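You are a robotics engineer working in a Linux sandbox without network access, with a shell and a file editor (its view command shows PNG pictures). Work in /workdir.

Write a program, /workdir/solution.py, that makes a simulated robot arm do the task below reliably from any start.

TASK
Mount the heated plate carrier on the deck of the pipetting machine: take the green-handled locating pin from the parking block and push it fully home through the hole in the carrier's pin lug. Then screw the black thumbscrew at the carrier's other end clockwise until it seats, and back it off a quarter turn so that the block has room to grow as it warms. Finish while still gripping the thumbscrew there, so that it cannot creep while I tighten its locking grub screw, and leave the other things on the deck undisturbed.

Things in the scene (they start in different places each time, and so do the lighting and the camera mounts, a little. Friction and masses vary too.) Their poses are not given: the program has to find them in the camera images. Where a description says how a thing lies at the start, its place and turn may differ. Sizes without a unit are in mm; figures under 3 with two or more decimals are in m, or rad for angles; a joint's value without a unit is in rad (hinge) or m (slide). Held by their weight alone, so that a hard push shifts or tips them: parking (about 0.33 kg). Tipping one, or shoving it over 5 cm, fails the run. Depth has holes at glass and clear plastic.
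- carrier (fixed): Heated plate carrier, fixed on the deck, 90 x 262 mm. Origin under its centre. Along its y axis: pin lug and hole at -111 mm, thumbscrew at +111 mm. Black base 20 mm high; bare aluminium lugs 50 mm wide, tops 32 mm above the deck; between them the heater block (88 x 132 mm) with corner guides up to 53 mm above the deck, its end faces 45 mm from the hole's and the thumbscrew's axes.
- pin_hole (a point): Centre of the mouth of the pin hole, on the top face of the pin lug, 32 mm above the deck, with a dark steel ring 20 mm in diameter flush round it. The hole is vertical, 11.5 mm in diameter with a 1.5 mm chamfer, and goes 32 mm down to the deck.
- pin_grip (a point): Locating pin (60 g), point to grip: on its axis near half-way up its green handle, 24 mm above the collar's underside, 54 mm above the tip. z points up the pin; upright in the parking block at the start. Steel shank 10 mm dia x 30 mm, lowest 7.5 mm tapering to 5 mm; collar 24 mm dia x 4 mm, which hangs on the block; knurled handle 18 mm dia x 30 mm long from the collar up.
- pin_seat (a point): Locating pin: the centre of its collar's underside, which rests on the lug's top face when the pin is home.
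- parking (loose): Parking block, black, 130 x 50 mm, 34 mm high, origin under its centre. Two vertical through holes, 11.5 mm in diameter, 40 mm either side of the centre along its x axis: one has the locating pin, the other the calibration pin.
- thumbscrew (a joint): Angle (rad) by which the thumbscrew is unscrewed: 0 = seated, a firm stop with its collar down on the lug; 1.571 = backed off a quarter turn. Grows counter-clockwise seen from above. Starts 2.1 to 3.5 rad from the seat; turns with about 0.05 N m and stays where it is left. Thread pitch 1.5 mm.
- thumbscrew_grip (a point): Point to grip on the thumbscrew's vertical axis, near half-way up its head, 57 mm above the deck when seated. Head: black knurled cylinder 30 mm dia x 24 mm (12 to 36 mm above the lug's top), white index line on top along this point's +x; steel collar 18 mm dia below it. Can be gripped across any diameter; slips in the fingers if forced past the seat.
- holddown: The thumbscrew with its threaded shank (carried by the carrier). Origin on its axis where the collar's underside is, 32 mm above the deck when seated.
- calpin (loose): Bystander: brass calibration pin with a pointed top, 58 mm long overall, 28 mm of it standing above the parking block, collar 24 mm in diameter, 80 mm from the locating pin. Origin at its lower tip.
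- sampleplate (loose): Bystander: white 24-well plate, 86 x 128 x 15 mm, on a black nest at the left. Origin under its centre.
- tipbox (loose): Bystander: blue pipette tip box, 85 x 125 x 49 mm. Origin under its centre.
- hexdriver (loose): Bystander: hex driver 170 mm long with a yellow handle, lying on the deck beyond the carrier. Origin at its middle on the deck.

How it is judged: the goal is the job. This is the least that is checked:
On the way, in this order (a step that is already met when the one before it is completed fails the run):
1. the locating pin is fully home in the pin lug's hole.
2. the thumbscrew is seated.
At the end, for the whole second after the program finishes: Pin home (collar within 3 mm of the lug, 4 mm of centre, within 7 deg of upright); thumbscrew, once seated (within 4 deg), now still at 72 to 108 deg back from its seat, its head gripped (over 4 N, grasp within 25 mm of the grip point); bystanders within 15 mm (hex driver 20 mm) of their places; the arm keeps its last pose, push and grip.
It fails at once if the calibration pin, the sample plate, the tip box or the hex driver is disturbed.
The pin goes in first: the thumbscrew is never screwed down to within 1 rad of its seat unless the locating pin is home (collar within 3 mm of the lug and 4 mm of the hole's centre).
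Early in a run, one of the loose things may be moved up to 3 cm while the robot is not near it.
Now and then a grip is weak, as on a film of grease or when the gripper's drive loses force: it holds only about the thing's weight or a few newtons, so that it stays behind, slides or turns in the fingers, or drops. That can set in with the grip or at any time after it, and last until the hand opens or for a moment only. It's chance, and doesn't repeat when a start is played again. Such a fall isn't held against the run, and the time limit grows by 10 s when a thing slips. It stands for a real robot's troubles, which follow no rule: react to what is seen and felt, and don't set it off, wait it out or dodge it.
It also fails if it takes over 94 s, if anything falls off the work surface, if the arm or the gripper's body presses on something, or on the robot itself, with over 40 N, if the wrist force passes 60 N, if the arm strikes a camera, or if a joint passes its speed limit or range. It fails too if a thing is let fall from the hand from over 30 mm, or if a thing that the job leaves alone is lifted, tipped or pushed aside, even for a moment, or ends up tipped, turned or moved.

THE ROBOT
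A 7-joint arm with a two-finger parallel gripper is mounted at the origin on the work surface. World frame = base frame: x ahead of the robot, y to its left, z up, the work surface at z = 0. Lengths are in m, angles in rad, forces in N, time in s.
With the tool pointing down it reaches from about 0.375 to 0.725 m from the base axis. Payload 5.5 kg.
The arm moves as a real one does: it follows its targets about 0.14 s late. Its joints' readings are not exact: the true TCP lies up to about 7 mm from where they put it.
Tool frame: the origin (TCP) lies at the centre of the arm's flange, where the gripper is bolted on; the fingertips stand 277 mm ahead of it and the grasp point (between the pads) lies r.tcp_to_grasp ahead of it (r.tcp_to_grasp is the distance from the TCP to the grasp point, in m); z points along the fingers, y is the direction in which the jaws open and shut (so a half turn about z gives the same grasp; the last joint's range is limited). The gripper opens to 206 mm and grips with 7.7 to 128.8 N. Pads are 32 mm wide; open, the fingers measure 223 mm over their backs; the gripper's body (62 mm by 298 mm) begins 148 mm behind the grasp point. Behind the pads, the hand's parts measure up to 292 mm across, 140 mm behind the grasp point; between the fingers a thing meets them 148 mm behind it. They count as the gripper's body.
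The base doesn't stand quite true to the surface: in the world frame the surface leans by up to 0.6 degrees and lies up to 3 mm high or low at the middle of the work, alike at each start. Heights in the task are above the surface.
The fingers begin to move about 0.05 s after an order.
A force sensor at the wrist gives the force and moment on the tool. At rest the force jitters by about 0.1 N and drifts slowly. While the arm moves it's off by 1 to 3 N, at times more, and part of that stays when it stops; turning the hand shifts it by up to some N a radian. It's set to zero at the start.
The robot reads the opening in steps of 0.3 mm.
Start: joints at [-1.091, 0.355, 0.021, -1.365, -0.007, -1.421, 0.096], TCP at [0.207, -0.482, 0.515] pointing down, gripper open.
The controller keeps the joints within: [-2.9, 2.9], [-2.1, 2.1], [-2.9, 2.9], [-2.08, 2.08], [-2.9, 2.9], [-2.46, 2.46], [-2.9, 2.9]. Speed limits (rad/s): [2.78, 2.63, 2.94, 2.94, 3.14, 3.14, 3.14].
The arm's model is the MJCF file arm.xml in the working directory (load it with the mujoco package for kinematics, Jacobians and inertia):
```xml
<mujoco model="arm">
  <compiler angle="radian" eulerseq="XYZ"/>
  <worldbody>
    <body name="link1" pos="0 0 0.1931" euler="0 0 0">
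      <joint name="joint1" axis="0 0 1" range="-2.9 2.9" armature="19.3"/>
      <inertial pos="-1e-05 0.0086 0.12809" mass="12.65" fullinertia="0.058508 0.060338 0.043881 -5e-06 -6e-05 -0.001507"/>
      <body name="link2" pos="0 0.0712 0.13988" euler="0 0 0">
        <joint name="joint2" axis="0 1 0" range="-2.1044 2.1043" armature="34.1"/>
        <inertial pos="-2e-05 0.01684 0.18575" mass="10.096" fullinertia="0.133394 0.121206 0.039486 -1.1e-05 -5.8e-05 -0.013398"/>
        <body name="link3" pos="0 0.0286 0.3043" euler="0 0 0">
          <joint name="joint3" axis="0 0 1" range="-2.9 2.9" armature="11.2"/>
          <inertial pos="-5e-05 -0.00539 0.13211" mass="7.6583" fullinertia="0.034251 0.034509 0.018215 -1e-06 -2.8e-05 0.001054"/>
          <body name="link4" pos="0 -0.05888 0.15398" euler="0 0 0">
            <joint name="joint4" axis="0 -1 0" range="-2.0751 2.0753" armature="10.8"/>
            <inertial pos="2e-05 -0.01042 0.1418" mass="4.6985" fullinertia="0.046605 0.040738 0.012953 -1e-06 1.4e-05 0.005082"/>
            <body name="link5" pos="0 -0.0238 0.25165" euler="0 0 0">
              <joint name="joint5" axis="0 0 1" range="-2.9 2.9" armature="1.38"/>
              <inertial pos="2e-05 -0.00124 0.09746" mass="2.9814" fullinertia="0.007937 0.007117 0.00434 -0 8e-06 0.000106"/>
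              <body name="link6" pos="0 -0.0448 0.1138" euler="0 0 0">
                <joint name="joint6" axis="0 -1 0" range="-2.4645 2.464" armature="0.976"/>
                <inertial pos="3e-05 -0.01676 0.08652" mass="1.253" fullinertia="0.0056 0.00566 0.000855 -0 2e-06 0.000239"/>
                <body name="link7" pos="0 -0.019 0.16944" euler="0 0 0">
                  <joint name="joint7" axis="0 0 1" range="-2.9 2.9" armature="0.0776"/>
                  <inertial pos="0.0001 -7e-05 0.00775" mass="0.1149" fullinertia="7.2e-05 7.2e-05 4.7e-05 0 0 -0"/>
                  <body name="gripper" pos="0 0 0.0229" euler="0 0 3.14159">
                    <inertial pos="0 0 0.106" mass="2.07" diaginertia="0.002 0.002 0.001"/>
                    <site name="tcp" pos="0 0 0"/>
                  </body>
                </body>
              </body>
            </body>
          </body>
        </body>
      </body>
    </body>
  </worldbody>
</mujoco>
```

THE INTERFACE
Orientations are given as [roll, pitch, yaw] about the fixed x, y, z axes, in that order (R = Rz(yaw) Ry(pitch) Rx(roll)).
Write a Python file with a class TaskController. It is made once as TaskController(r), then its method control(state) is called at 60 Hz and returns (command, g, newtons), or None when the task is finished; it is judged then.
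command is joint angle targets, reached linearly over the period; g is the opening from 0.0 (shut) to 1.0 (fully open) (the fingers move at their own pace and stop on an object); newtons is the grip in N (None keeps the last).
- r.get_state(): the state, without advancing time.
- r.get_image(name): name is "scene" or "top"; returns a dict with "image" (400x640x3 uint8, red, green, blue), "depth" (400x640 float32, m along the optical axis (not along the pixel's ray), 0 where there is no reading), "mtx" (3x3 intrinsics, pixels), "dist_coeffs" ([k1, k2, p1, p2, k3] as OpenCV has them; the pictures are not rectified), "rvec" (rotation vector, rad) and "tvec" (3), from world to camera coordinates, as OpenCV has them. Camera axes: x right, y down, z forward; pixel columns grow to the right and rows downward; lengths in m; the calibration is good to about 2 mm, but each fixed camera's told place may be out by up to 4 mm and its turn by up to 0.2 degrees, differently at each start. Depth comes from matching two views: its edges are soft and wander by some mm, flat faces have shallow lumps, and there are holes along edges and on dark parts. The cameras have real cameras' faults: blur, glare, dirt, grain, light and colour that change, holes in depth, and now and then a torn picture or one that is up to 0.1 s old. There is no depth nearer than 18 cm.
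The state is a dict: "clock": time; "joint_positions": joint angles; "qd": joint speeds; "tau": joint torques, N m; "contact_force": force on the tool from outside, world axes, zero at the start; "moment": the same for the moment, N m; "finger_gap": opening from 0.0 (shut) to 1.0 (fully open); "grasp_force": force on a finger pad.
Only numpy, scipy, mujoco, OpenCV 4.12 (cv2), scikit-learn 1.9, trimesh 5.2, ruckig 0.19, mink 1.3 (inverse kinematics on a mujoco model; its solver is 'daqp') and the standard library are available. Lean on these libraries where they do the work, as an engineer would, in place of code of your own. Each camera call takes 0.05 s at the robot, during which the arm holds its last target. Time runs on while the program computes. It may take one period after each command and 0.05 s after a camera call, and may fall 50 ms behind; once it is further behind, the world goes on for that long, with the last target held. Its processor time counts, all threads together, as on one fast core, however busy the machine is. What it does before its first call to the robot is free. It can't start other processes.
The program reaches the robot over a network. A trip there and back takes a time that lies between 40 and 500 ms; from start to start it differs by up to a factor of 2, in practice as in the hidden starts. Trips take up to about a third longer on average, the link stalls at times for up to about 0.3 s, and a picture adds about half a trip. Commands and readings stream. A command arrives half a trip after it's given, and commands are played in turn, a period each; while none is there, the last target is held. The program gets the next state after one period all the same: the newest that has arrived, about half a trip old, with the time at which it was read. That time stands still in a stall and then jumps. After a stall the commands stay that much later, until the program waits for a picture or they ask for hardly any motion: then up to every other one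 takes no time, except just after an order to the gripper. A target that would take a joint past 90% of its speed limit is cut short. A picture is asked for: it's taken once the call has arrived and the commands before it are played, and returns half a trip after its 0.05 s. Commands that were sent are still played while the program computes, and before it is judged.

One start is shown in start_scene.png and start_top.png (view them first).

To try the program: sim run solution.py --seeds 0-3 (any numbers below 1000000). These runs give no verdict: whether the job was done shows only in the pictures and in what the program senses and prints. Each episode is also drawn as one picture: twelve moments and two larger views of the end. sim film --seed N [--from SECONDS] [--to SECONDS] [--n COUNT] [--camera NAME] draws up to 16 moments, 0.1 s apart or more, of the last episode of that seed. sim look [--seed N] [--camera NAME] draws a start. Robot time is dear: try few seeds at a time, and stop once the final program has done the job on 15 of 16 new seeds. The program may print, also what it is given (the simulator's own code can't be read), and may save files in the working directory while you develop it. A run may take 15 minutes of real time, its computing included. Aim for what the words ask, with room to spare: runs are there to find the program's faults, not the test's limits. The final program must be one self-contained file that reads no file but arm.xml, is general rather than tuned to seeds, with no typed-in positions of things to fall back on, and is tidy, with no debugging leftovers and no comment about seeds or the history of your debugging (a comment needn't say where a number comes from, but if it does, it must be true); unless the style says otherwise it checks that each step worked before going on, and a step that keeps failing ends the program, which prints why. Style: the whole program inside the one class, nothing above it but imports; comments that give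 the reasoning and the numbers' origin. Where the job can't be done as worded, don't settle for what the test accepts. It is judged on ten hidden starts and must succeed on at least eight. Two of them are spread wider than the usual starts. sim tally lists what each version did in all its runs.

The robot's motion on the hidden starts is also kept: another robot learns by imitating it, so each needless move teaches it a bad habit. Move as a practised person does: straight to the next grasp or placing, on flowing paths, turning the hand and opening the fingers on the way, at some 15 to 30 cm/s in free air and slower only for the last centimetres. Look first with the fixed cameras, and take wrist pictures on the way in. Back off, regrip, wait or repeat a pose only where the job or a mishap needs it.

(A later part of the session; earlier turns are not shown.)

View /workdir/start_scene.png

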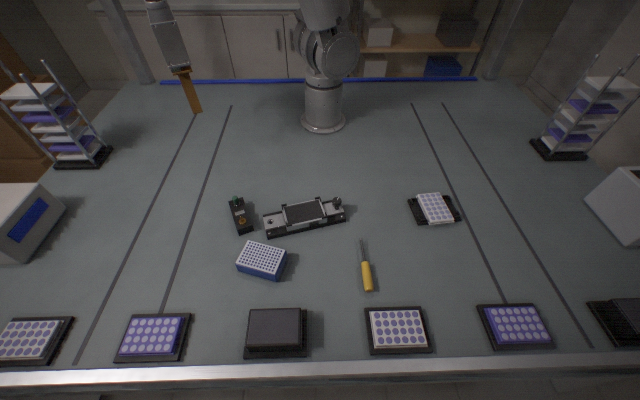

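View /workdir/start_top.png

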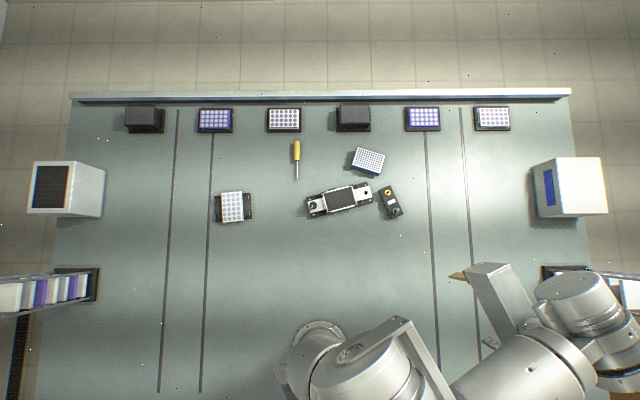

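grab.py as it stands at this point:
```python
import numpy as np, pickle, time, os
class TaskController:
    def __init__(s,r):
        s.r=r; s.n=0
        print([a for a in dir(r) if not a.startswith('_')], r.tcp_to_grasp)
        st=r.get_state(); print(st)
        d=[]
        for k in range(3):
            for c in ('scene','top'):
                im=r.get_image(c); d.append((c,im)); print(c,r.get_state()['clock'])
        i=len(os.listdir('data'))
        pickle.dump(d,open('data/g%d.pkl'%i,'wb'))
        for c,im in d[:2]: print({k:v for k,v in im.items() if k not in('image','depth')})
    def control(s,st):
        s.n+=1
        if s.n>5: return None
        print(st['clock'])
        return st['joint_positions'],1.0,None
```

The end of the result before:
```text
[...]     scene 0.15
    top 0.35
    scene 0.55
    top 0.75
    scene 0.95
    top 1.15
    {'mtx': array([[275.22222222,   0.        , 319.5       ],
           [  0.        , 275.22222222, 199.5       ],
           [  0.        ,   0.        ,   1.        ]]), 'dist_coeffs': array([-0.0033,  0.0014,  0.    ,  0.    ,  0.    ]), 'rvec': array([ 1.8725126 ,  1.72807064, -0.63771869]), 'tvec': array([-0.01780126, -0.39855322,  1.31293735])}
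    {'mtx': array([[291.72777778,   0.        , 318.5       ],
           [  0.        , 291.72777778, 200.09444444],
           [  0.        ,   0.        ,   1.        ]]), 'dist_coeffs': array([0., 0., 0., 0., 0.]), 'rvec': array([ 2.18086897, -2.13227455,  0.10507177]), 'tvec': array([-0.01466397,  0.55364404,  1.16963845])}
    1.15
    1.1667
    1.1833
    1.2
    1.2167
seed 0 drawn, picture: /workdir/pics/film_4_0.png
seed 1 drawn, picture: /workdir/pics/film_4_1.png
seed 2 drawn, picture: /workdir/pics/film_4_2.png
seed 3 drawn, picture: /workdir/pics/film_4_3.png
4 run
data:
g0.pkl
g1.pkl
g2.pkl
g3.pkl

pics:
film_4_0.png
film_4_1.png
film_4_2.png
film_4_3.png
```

```bash
cd /workdir; cat > view.py <<'E'
import pickle,numpy as np,cv2,sys
def cloud(im):
    K=im['mtx'];u,v=np.meshgrid(np.arange(640.),np.arange(400.))
    n=cv2.undistortPoints(np.c_[u.ravel(),v.ravel()][:,None],K,im['dist_coeffs'])[:,0]
    P=np.c_[n,np.ones(len(n))]*im['depth'].reshape(-1,1)
    R=cv2.Rodrigues(im['rvec'])[0]
    return ((P-im['tvec'])@R).reshape(400,640,3)
if __name__=='__main__':
  rows=[]
  for i in range(4):
    d=pickle.load(open('data/g%d.pkl'%i,'rb'));row=[]
    for c,im in d[:2]:
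        R=cv2.Rodrigues(im['rvec'])[0];print(c,-R.T@im['tvec'])
        p=cv2.projectPoints(np.array([[.55,-.05,.03]]),im['rvec'],im['tvec'],im['mtx'],im['dist_coeffs'])[0].ravel().astype(int)
        s=np.s_[p[1]-45:p[1]+45,p[0]-80:p[0]+80]
        z=cloud(im)[...,2]
        zz=cv2.applyColorMap(np.clip((z+.01)/.09*255,0,255).astype(np.uint8),cv2.COLORMAP_JET);zz[im['depth']==0]=0
        row.append(np.hstack([cv2.resize(a[s],None,fx=6,fy=6,interpolation=cv2.INTER_NEAREST) for a in (im['image'][...,::-1],zz)]))
    cv2.imwrite('pics/v%d.png'%i,np.vstack(row))
E
python view.py
```

View /workdir/pics/v0.png

View /workdir/pics/v2.png

View /workdir/pics/film_4_1.png

```text
scene [ 1.15381928 -0.07521036  0.73892525]
top [ 0.41969617 -0.02143     1.22400439]
scene [ 1.1552517  -0.05931269  0.73787907]
top [ 0.40644041 -0.00450085  1.22268696]
scene [ 1.13524103 -0.06391697  0.75000404]
top [ 0.41192676 -0.03210579  1.19685847]
scene [ 1.13735333 -0.08573872  0.71344933]
top [ 0.39678015 -0.02239745  1.21947688]
```

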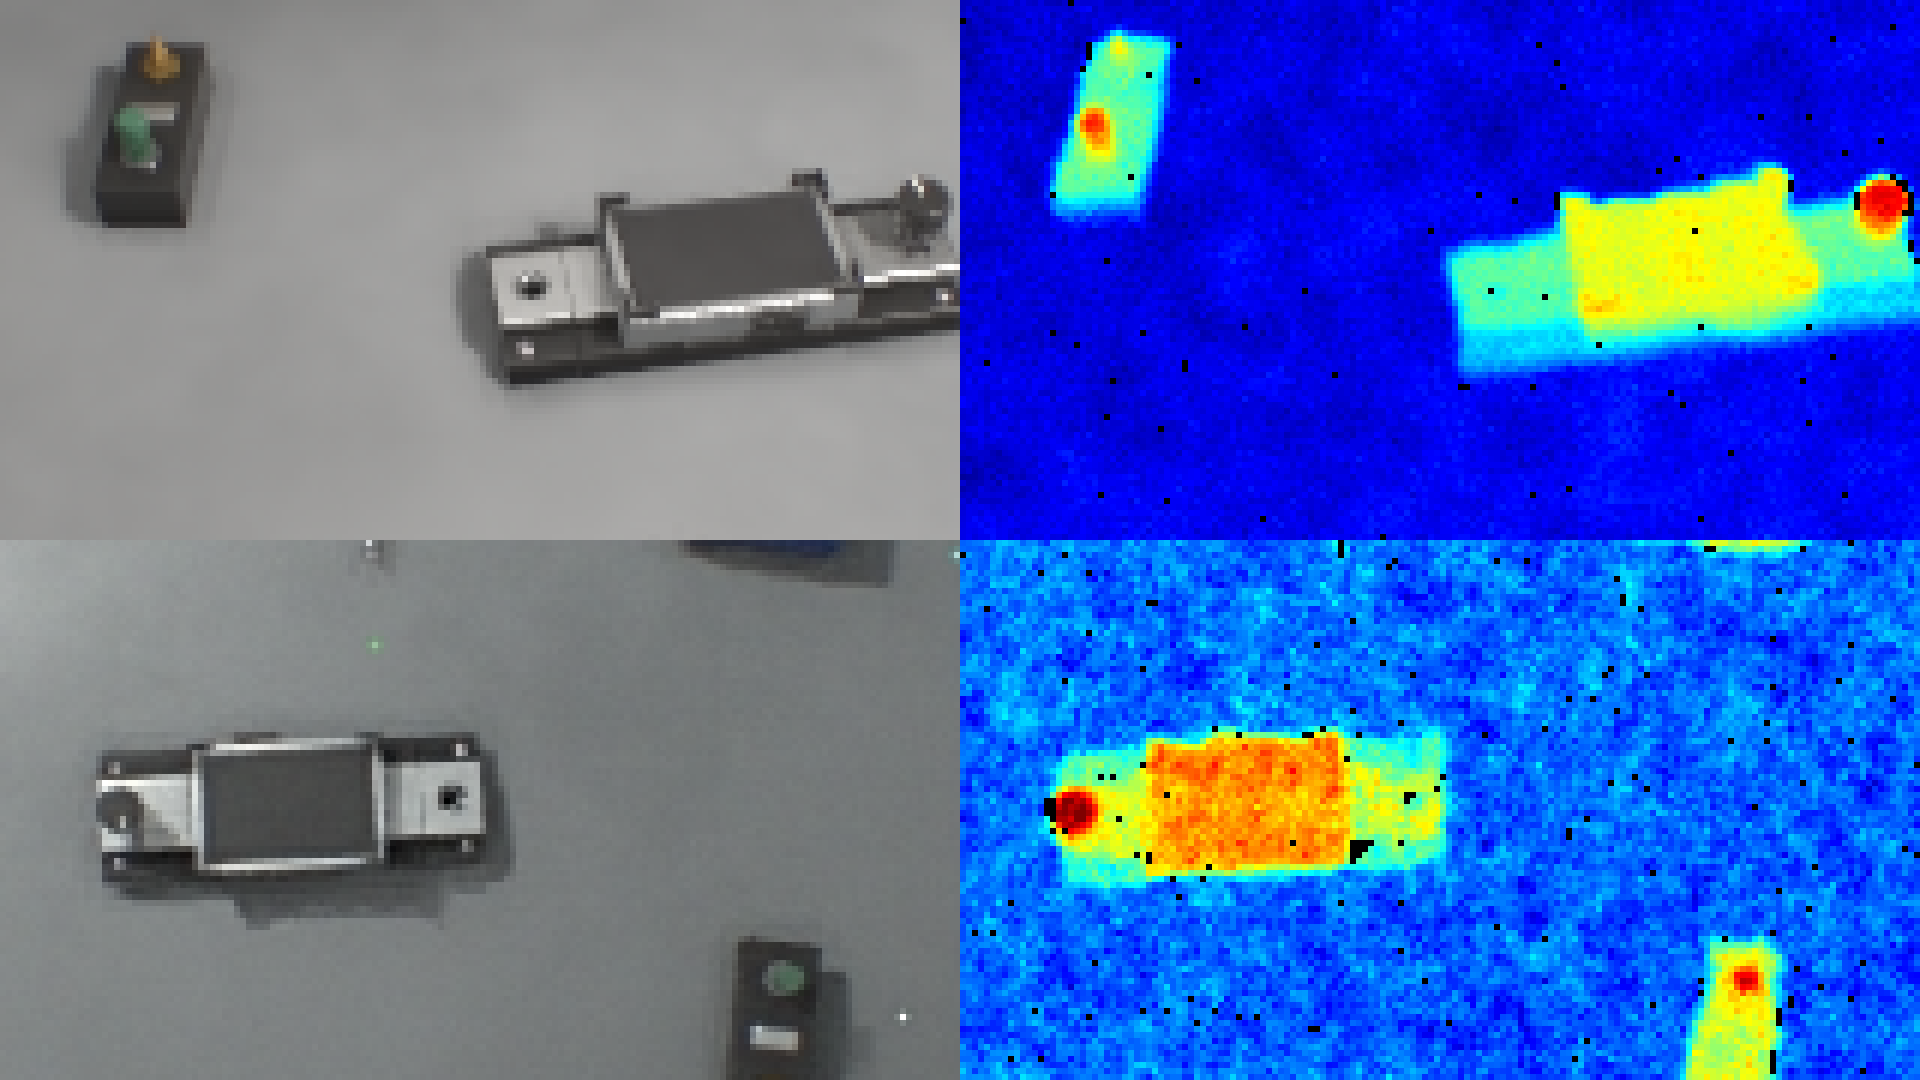

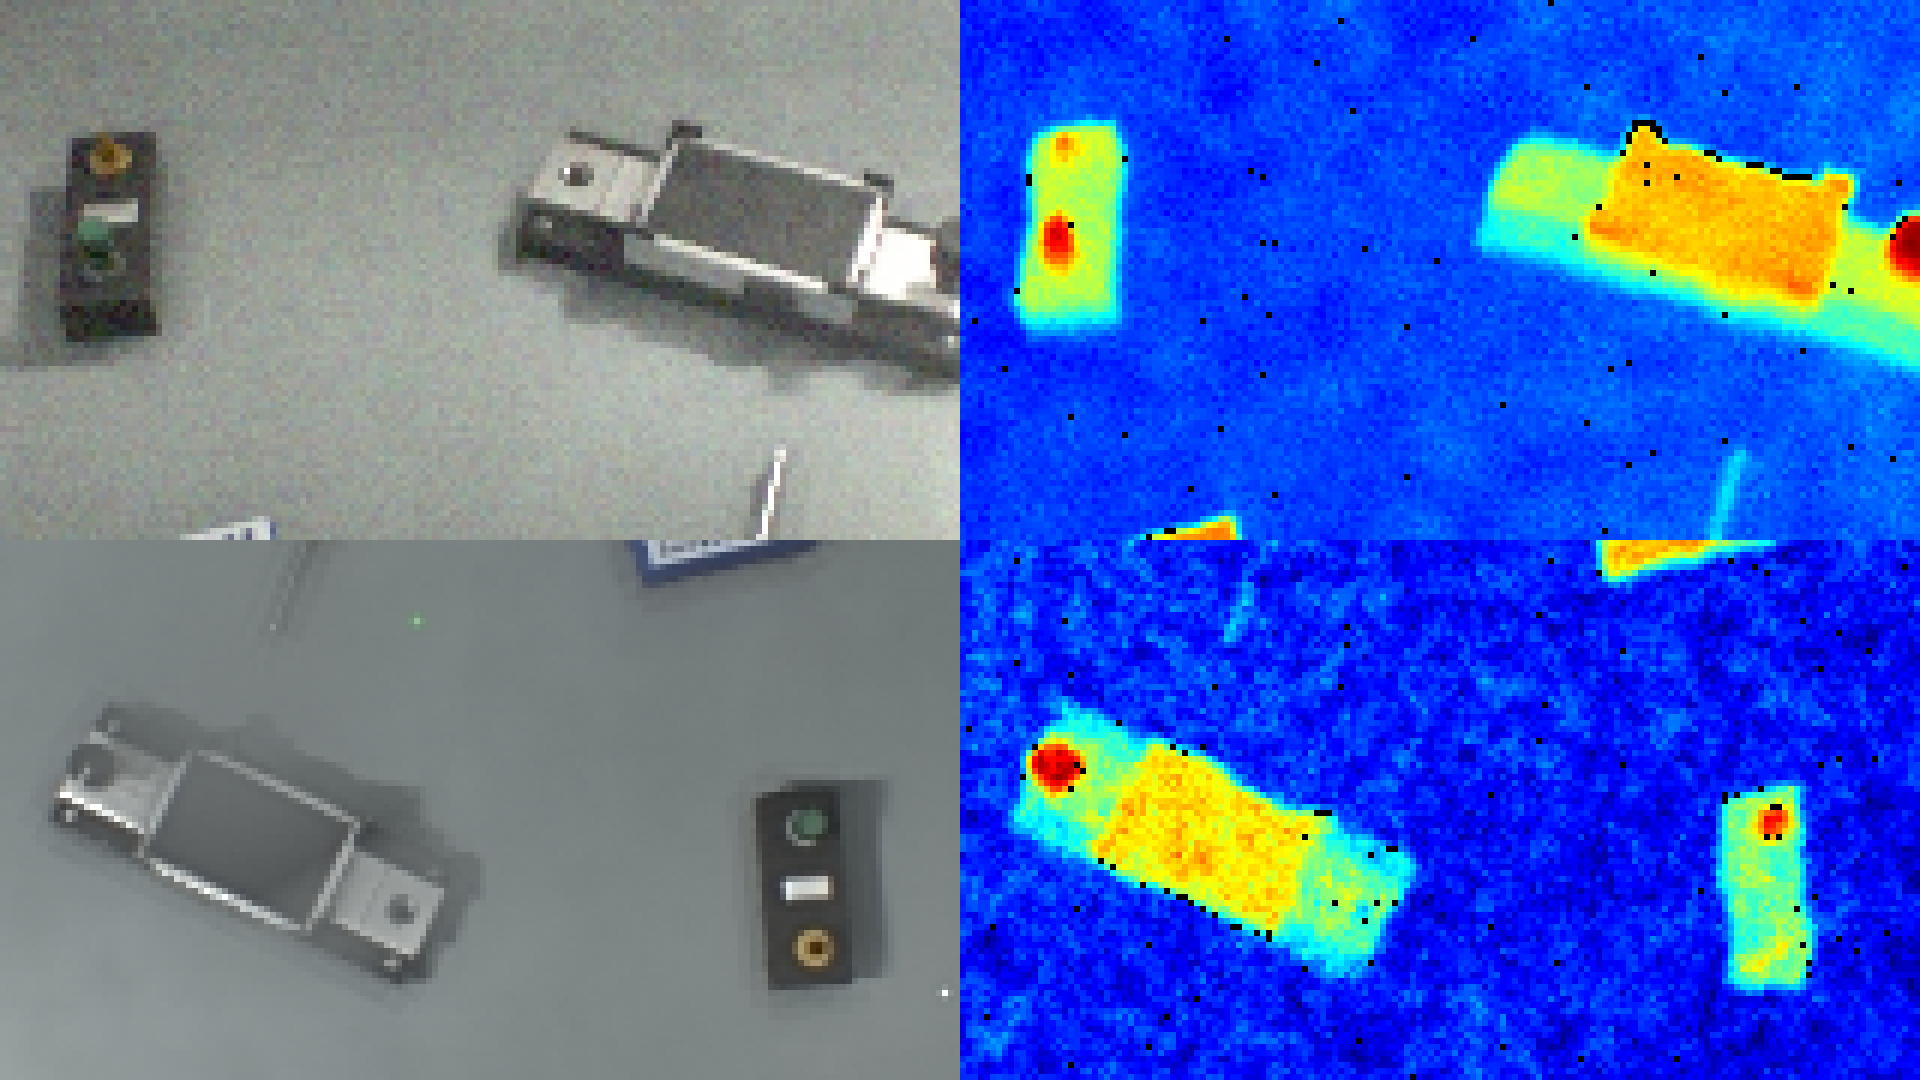

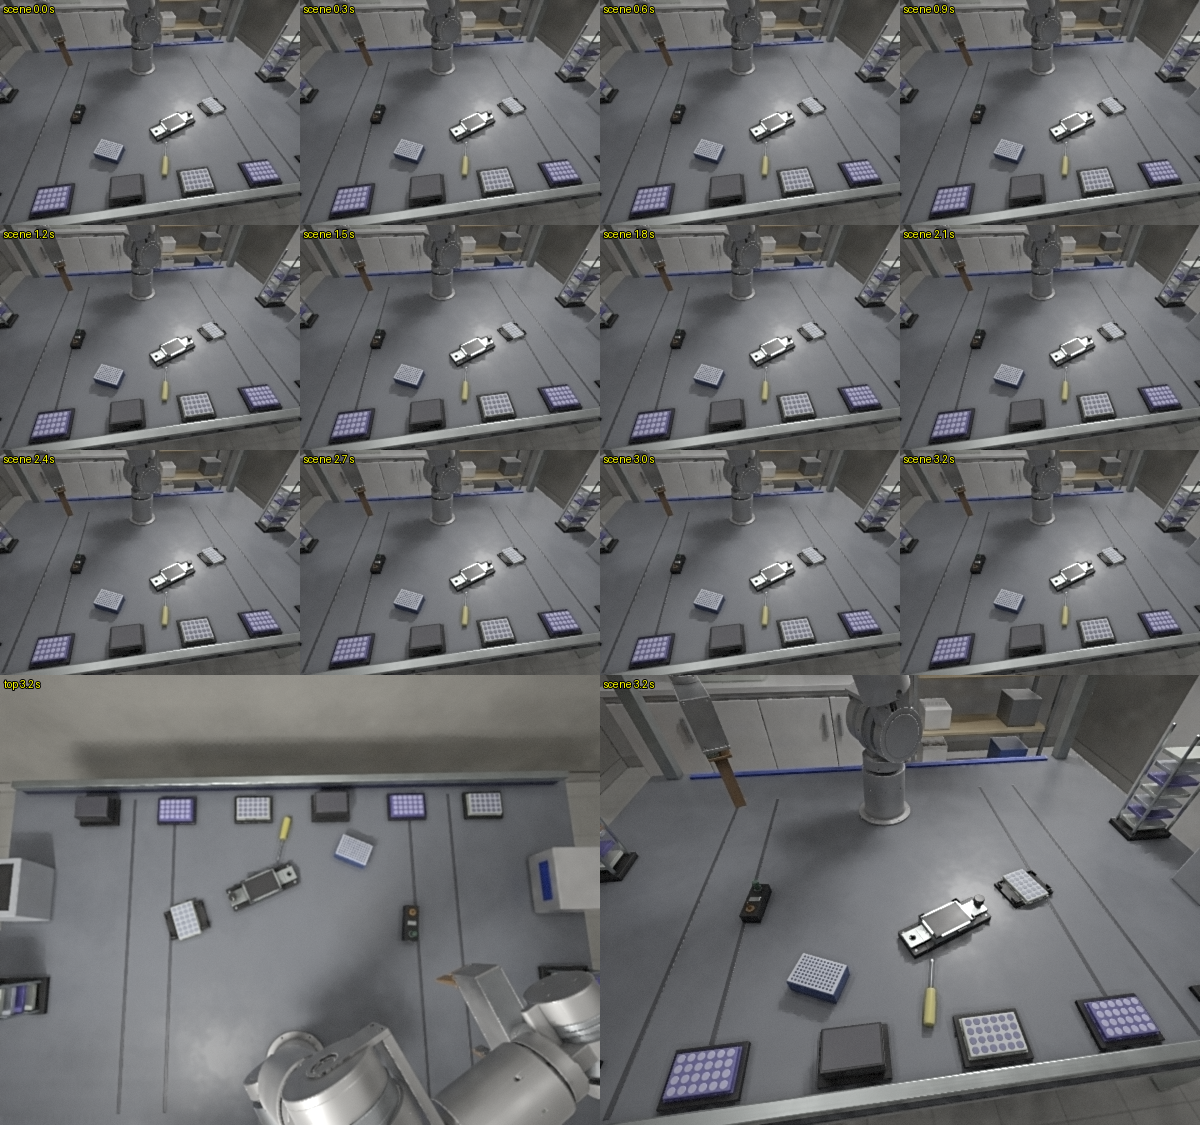

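```bash
cd /workdir; cat > v2.py <<'E'
import pickle,numpy as np,cv2,mujoco
from view import cloud
for i in range(4):
    d=pickle.load(open('data/g%d.pkl'%i,'rb'))
    for c,im in d[:4]:
        P=cloud(im);m=(im['depth']>0)&(P[...,0]>.3)&(P[...,0]<.8)&(abs(P[...,1])<.45)&(abs(P[...,2])<.03)
        Q=P[m];A=np.c_[np.ones(len(Q)),Q[:,0]-.55,Q[:,1]];k=np.ones(len(Q),bool)
        for t in(.01,.006,.005,.005):
            w=np.linalg.lstsq(A[k],Q[k,2],rcond=None)[0];r=Q[:,2]-A@w;k=abs(r)<t
        print(i,c,np.round(w*1000,1),r[k].std().round(4))
m=mujoco.MjModel.from_xml_path('arm.xml');d=mujoco.MjData(m)
d.qpos[:]=[-1.091, 0.355, 0.021, -1.365, -0.007, -1.421, 0.096];mujoco.mj_forward(m,d);print(d.site_xpos,d.site_xmat.reshape(3,3))
# big zoom of carrier
rows=[]
for i in range(4):
    d=pickle.load(open('data/g%d.pkl'%i,'rb'));row=[]
    for c,im in d[:2]:
        X,Y=np.meshgrid(np.arange(.35,.75,.001),np.arange(-.45,.3,.001),indexing='ij')
        uv=cv2.projectPoints(np.c_[X.ravel(),Y.ravel(),np.full(X.size,.032)],im['rvec'],im['tvec'],im['mtx'],im['dist_coeffs'])[0].reshape(*X.shape,2).astype(np.float32)
        row.append(cv2.remap(im['image'][...,::-1],uv[...,0],uv[...,1],cv2.INTER_CUBIC))
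    rows.append(np.hstack(row))
cv2.imwrite('pics/v.png',np.vstack(rows))
E
python v2.py
```

View /workdir/pics/v.png

```text
0 scene [-0.3  6.1  3.5] 0.0017
0 top [10.5  5.5  2.6] 0.0026
0 scene [-0.3  5.9  3.8] 0.0017
0 top [10.6  5.5  2.4] 0.0026
1 scene [-0.3  4.5  8.6] 0.0017
1 top [5.  7.8 5.2] 0.0026
1 scene [-0.2  4.3  8.6] 0.0017
1 top [5.  7.3 5. ] 0.0026
2 scene [8.  1.8 7.7] 0.0017
2 top [3.3 6.  6.2] 0.0026
2 scene [8.  1.7 7.6] 0.0017
2 top [3.3 4.4 6.1] 0.0026
3 scene [0.8 5.4 7.2] 0.0017
3 top [0.7 3.6 8.9] 0.0026
3 scene [0.8 5.7 7.4] 0.0017
3 top [0.7 4.2 9.3] 0.0026
[[ 0.20708255 -0.48258747  0.51542021]] [[ 3.93586377e-01 -9.19287409e-01  6.51229532e-04]
 [-9.19287424e-01 -3.93586671e-01 -4.05767201e-04]
 [ 6.29331942e-04 -4.38962676e-04 -9.99999706e-01]]
```

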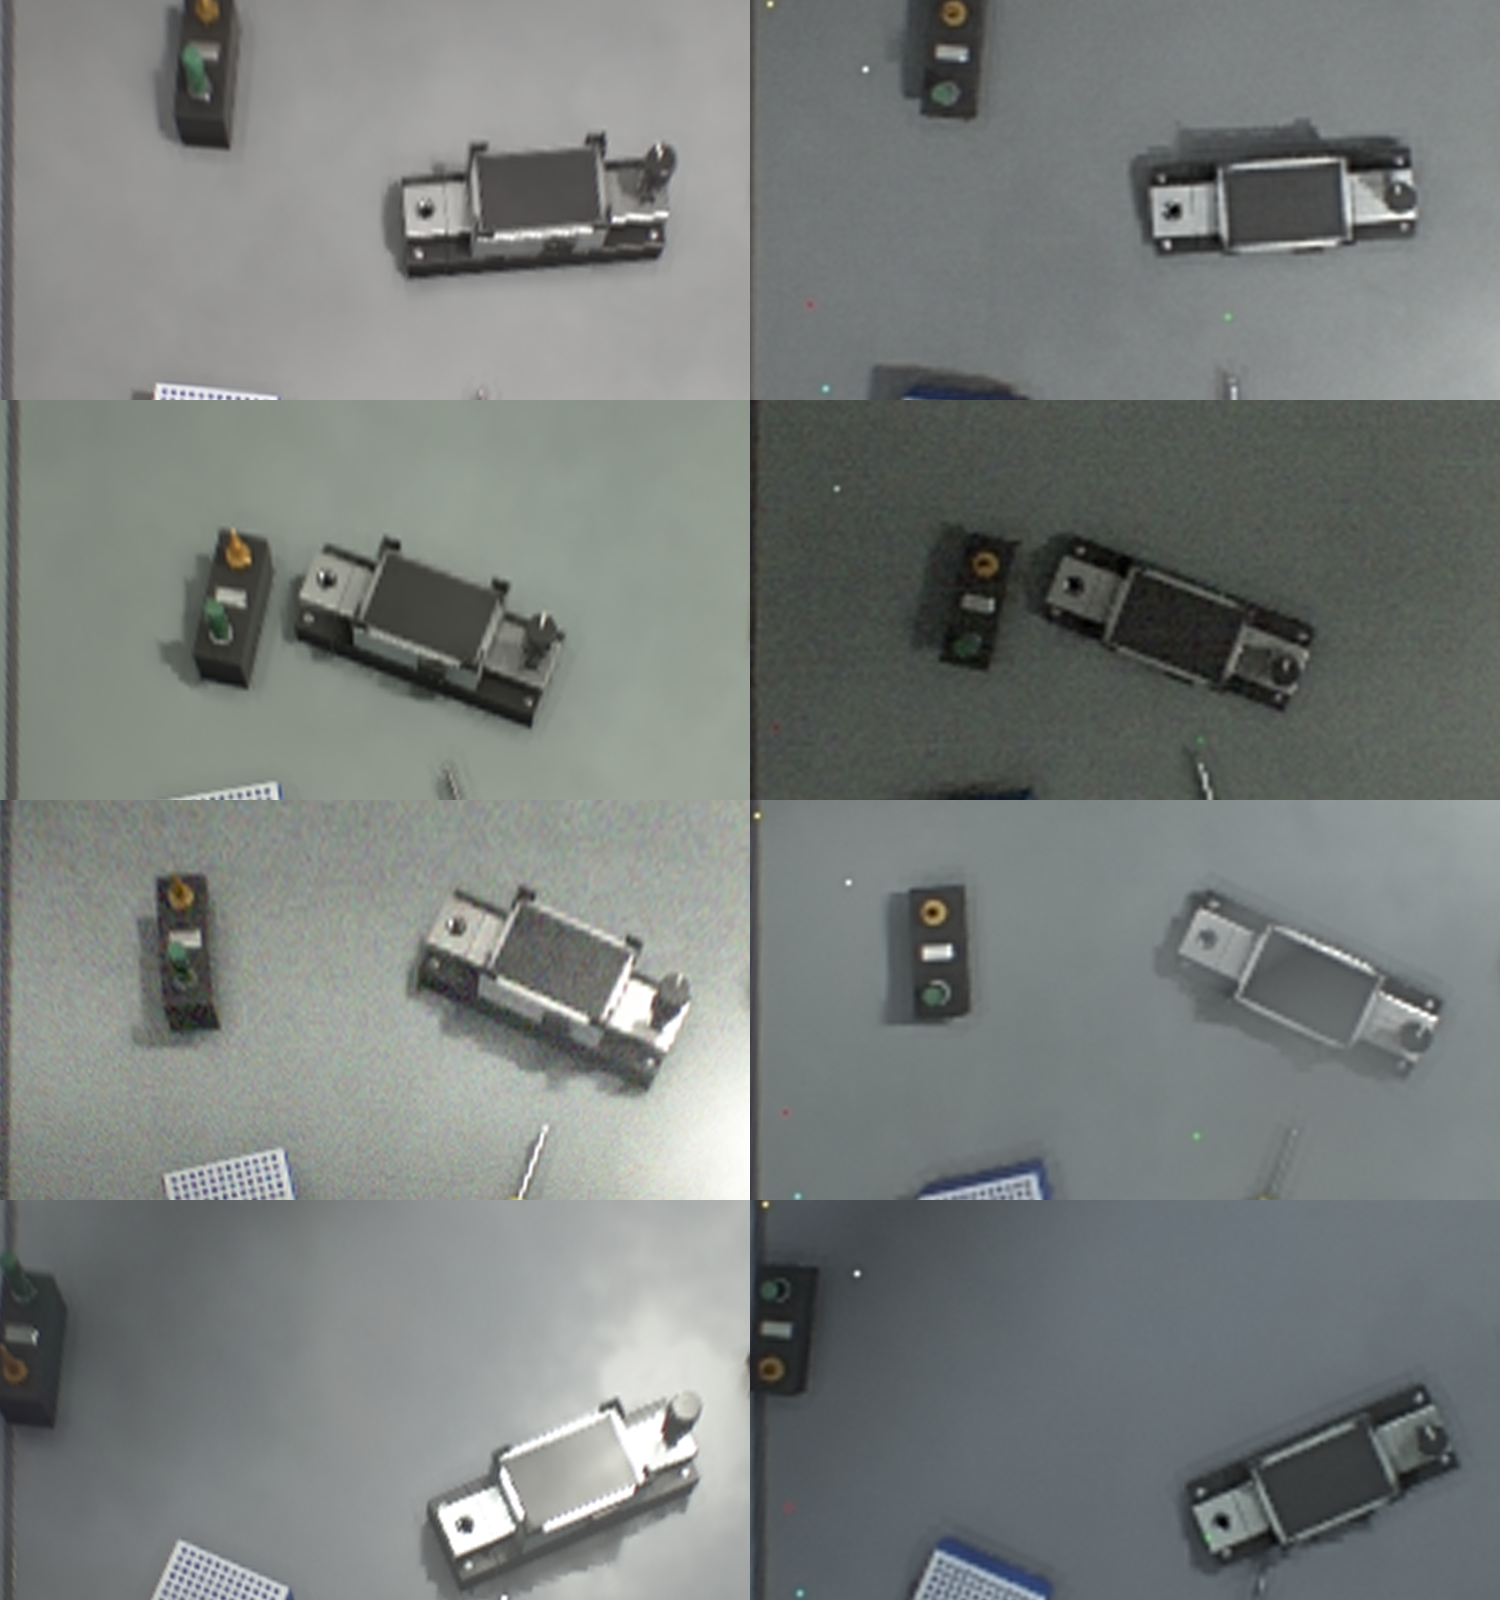

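```bash
cd /workdir; sed -i "s/range(3)/range(1)/; s/i=len(os.listdir('data'))/i=int(abs(d[0][1]['tvec'][0])*1e6)/; s/^ *print(.*$//; s/^ *for c,im in d\[:2\].*//" grab.py; sim run grab.py --seeds 4-11 | grep -c ran
cat > p1.py <<'E'
import pickle,numpy as np,cv2,glob,time
from scipy import ndimage,optimize
CELL=.004;LO=np.array([.1,-.76]);SH=(200,380)
def view(im):
    R=cv2.Rodrigues(im['rvec'])[0];C=-R.T@im['tvec']
    n=np.dstack(cv2.initUndistortRectifyMap(im['mtx'],np.zeros(5),None,im['mtx'],(640,400),cv2.CV_32FC1))
    K=im['mtx'];ray=np.dstack([(n-K[:2,2])/np.diag(K)[:2],np.ones((400,640))])@R
    P=C+ray*im['depth'][...,None]
    r=np.hypot(P[...,0],P[...,1]);m=(im['depth']>0)&(r>.25)&(r<.85)&(P[...,0]>.1)&(P[...,2]<.12)
    Q=P[m];A=np.c_[np.ones(len(Q)),Q[:,0]-.55,Q[:,1]];k=abs(Q[:,2])<.025
    for t in(.01,.006,.005):
        w=np.linalg.lstsq(A[k],Q[k,2],rcond=None)[0];k=abs(Q[:,2]-A@w)<t
    Q=C+(Q-C)*(C[2]/(C[2]-w[0]))
    Q[:,2]-=A[:,1:]@w[1:]
    return dict(im,C=C,Q=Q,w=w,rgb=im['image'][m])
def hmap(vs):
    Q=np.vstack([v['Q'] for v in vs]);ij=((Q[:,:2]-LO)/CELL+.5).astype(int);k=((ij>=0)&(ij<SH)).all(1)
    f=np.ravel_multi_index(ij[k].T,SH)
    s=np.bincount(f,Q[k,2],SH[0]*SH[1]).reshape(SH);n=np.bincount(f,None,SH[0]*SH[1]).reshape(SH)*1.
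    return ndimage.gaussian_filter(s,.8)/(ndimage.gaussian_filter(n,.8)+1e-6)
def model():
    x,y=[a.ravel() for a in np.meshgrid(np.arange(-56,57,7.),np.arange(-140,141,7.))]
    h=np.zeros_like(x);h[(abs(x)<45)&(abs(y)<131)]=20;h[(abs(x)<25)&(abs(y)<131)]=32;h[(abs(x)<44)&(abs(y)<66)]=47;h[np.hypot(x,y-111)<15]=66
    return np.c_[x,y,h]/1e3
def place(p,M):
    c,s=np.cos(p[2]),np.sin(p[2]);return np.c_[p[0]+c*M[:,0]-s*M[:,1],p[1]+s*M[:,0]+c*M[:,1],M[:,2]]
def coarse(H):
    M=model()
    res=lambda p:ndimage.map_coordinates(H,((place(p,M)[:,:2]-LO)/CELL).T,order=1)-M[:,2]
    pk=np.argwhere((H==ndimage.maximum_filter(H,9))&(H>.052)&(H<.085))*CELL+LO
    c=[(x+.111*np.sin(a),y-.111*np.cos(a),a) for x,y in pk for a in np.arange(-np.pi,np.pi,.1)]
    p=min(c,key=lambda p:abs(res(p)).mean())
    o=optimize.least_squares(res,p,loss='soft_l1',f_scale=.005,x_scale=[1,1,10],diff_step=None)
    return o.x,abs(o.fun).mean(),len(pk)
def proj(v,P): return cv2.projectPoints(P,v['rvec'],v['tvec'],v['mtx'],v['dist_coeffs'])[0][:,0]
if __name__=='__main__':
  T={0:[],1:[]}
  for f in sorted(glob.glob('data/g*.pkl')):
    d=pickle.load(open(f,'rb'));t=time.time();vs=[view(im) for c,im in d[:2]];H=hmap(vs);t1=time.time();p,e,n=coarse(H);print(f,p.round(4),e,n,t1-t,time.time()-t1,[(v['w']*1e3).round(1) for v in vs])
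    X,Y=np.meshgrid(np.arange(-70,70.,.5),np.arange(-150,150.,.5),indexing='ij')
    for k,v in enumerate(vs):
        pk=coarse(hmap([v]))[0];print('   ',((pk-p)*1e3).round(1))
        uv=proj(v,place(pk,np.c_[X.ravel(),Y.ravel(),np.full(X.size,32.)]/1e3)).reshape(*X.shape,2).astype(np.float32)
        T[k].append(cv2.remap(v['image'][...,::-1],uv[...,0],uv[...,1],cv2.INTER_CUBIC))
  for k in T: cv2.imwrite('pics/v%d.png'%k,np.vstack([np.hstack(T[k][i:i+3]) for i in range(0,12,3)]))
E
python p1.py
```

View /workdir/pics/v0.png

View /workdir/pics/v1.png

```text
8
data/g0.pkl [0.5509 0.0873 0.0838] 0.0055644723194197415 4 0.15731120109558105 0.09847450256347656 [array([-0.3,  6.7,  3.4]), array([10.5,  4.6,  2.4])]
    [-3.9  1.4 -0.8]
    [ 2.8 -1.3 -3.2]
data/g1.pkl [ 0.5717 -0.0204 -0.3626] 0.005835630256248683 3 0.13379597663879395 0.08963513374328613 [array([-0.4,  5.8,  8.6]), array([5.1, 7.7, 5.1])]
    [-6.9  1.4  9. ]
    [ 5.5 -0.6 -8.8]
data/g12712.pkl [ 0.6043  0.0867 -0.4276] 0.005185602279715175 2 0.12163472175598145 0.07508563995361328 [array([2.6, 3.5, 4.5]), array([-0.7,  3.6,  4.1])]
    [-2.5 -0.1  7.3]
    [1.1 1.2 3.4]
data/g2.pkl [ 0.5309  0.1079 -0.428 ] 0.006516040685154977 2 0.08262062072753906 0.037084341049194336 [array([8. , 2. , 7.6]), array([3.3, 5. , 6.2])]
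    [-10.9   1.   12.3]
    [7.2 0.9 0.7]
data/g22980.pkl [ 0.6426  0.0145 -0.1847] 0.0054301194899969716 2 0.0780179500579834 0.041854143142700195 [array([4.1, 3.6, 3.8]), array([-3.2,  5.2,  5.5])]
    [-4.1  0.4 12.7]
    [ 2.6  0.2 -6.5]
data/g29849.pkl [ 0.6452  0.0923 -0.2472] 0.005665882783268564 3 0.09151196479797363 0.04828047752380371 [array([4.5, 3.4, 5.1]), array([-0.9,  7.9,  4.1])]
    [-4.9  2.4  8. ]
    [ 5.1 -2.3  3.4]
data/g3.pkl [0.6284 0.1228 0.4028] 0.00569719748763257 2 0.0894155502319336 0.041412353515625 [array([0.9, 5.7, 7.1]), array([0.6, 4.6, 8.7])]
    [-2.1 -3.4 -0.6]
    [ 1.1  3.7 -9.6]
data/g39420.pkl [0.6084 0.0856 0.2373] 0.006295554387353664 2 0.08410930633544922 0.041071414947509766 [array([1.8, 6.5, 7.7]), array([4.6, 6.3, 4.5])]
    [-8.   0.5 22.4]
    [6.9 1.  3.5]
data/g41520.pkl [ 0.572   0.0252 -0.3132] 0.0053771252284393264 2 0.08958888053894043 0.040155887603759766 [array([2.6, 8.1, 5.7]), array([3.7, 4. , 7.2])]
    [-4.3  2.3  4.4]
    [ 2.  -1.9  0.5]
data/g47456.pkl [ 0.6452 -0.0325 -0.3782] 0.005530171884907557 3 0.0896310806274414 0.05614805221557617 [array([5.7, 3.5, 5.9]), array([-0.1,  4.3,  4.5])]
    [-3.7  1.5  8.8]
    [ 2.9 -1.2 -1.7]
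data/g53294.pkl [ 0.4835  0.0888 -0.1015] 0.005593537386911633 3 0.10509371757507324 0.0576167106628418 [array([3.9, 6.9, 4.6]), array([4.5, 5.5, 1.4])]
    [ -1.9   1.5 -12.7]
    [ 1.4 -1.2  0.8]
data/g7802.pkl [0.648  0.0063 0.2591] 0.005059489612066157 2 0.09204769134521484 0.04361248016357422 [array([3.7, 7.4, 2.1]), array([2.7, 5.3, 5.6])]
    [-2.1  1.2  2.5]
    [ 1.3 -1.  -5.1]
```

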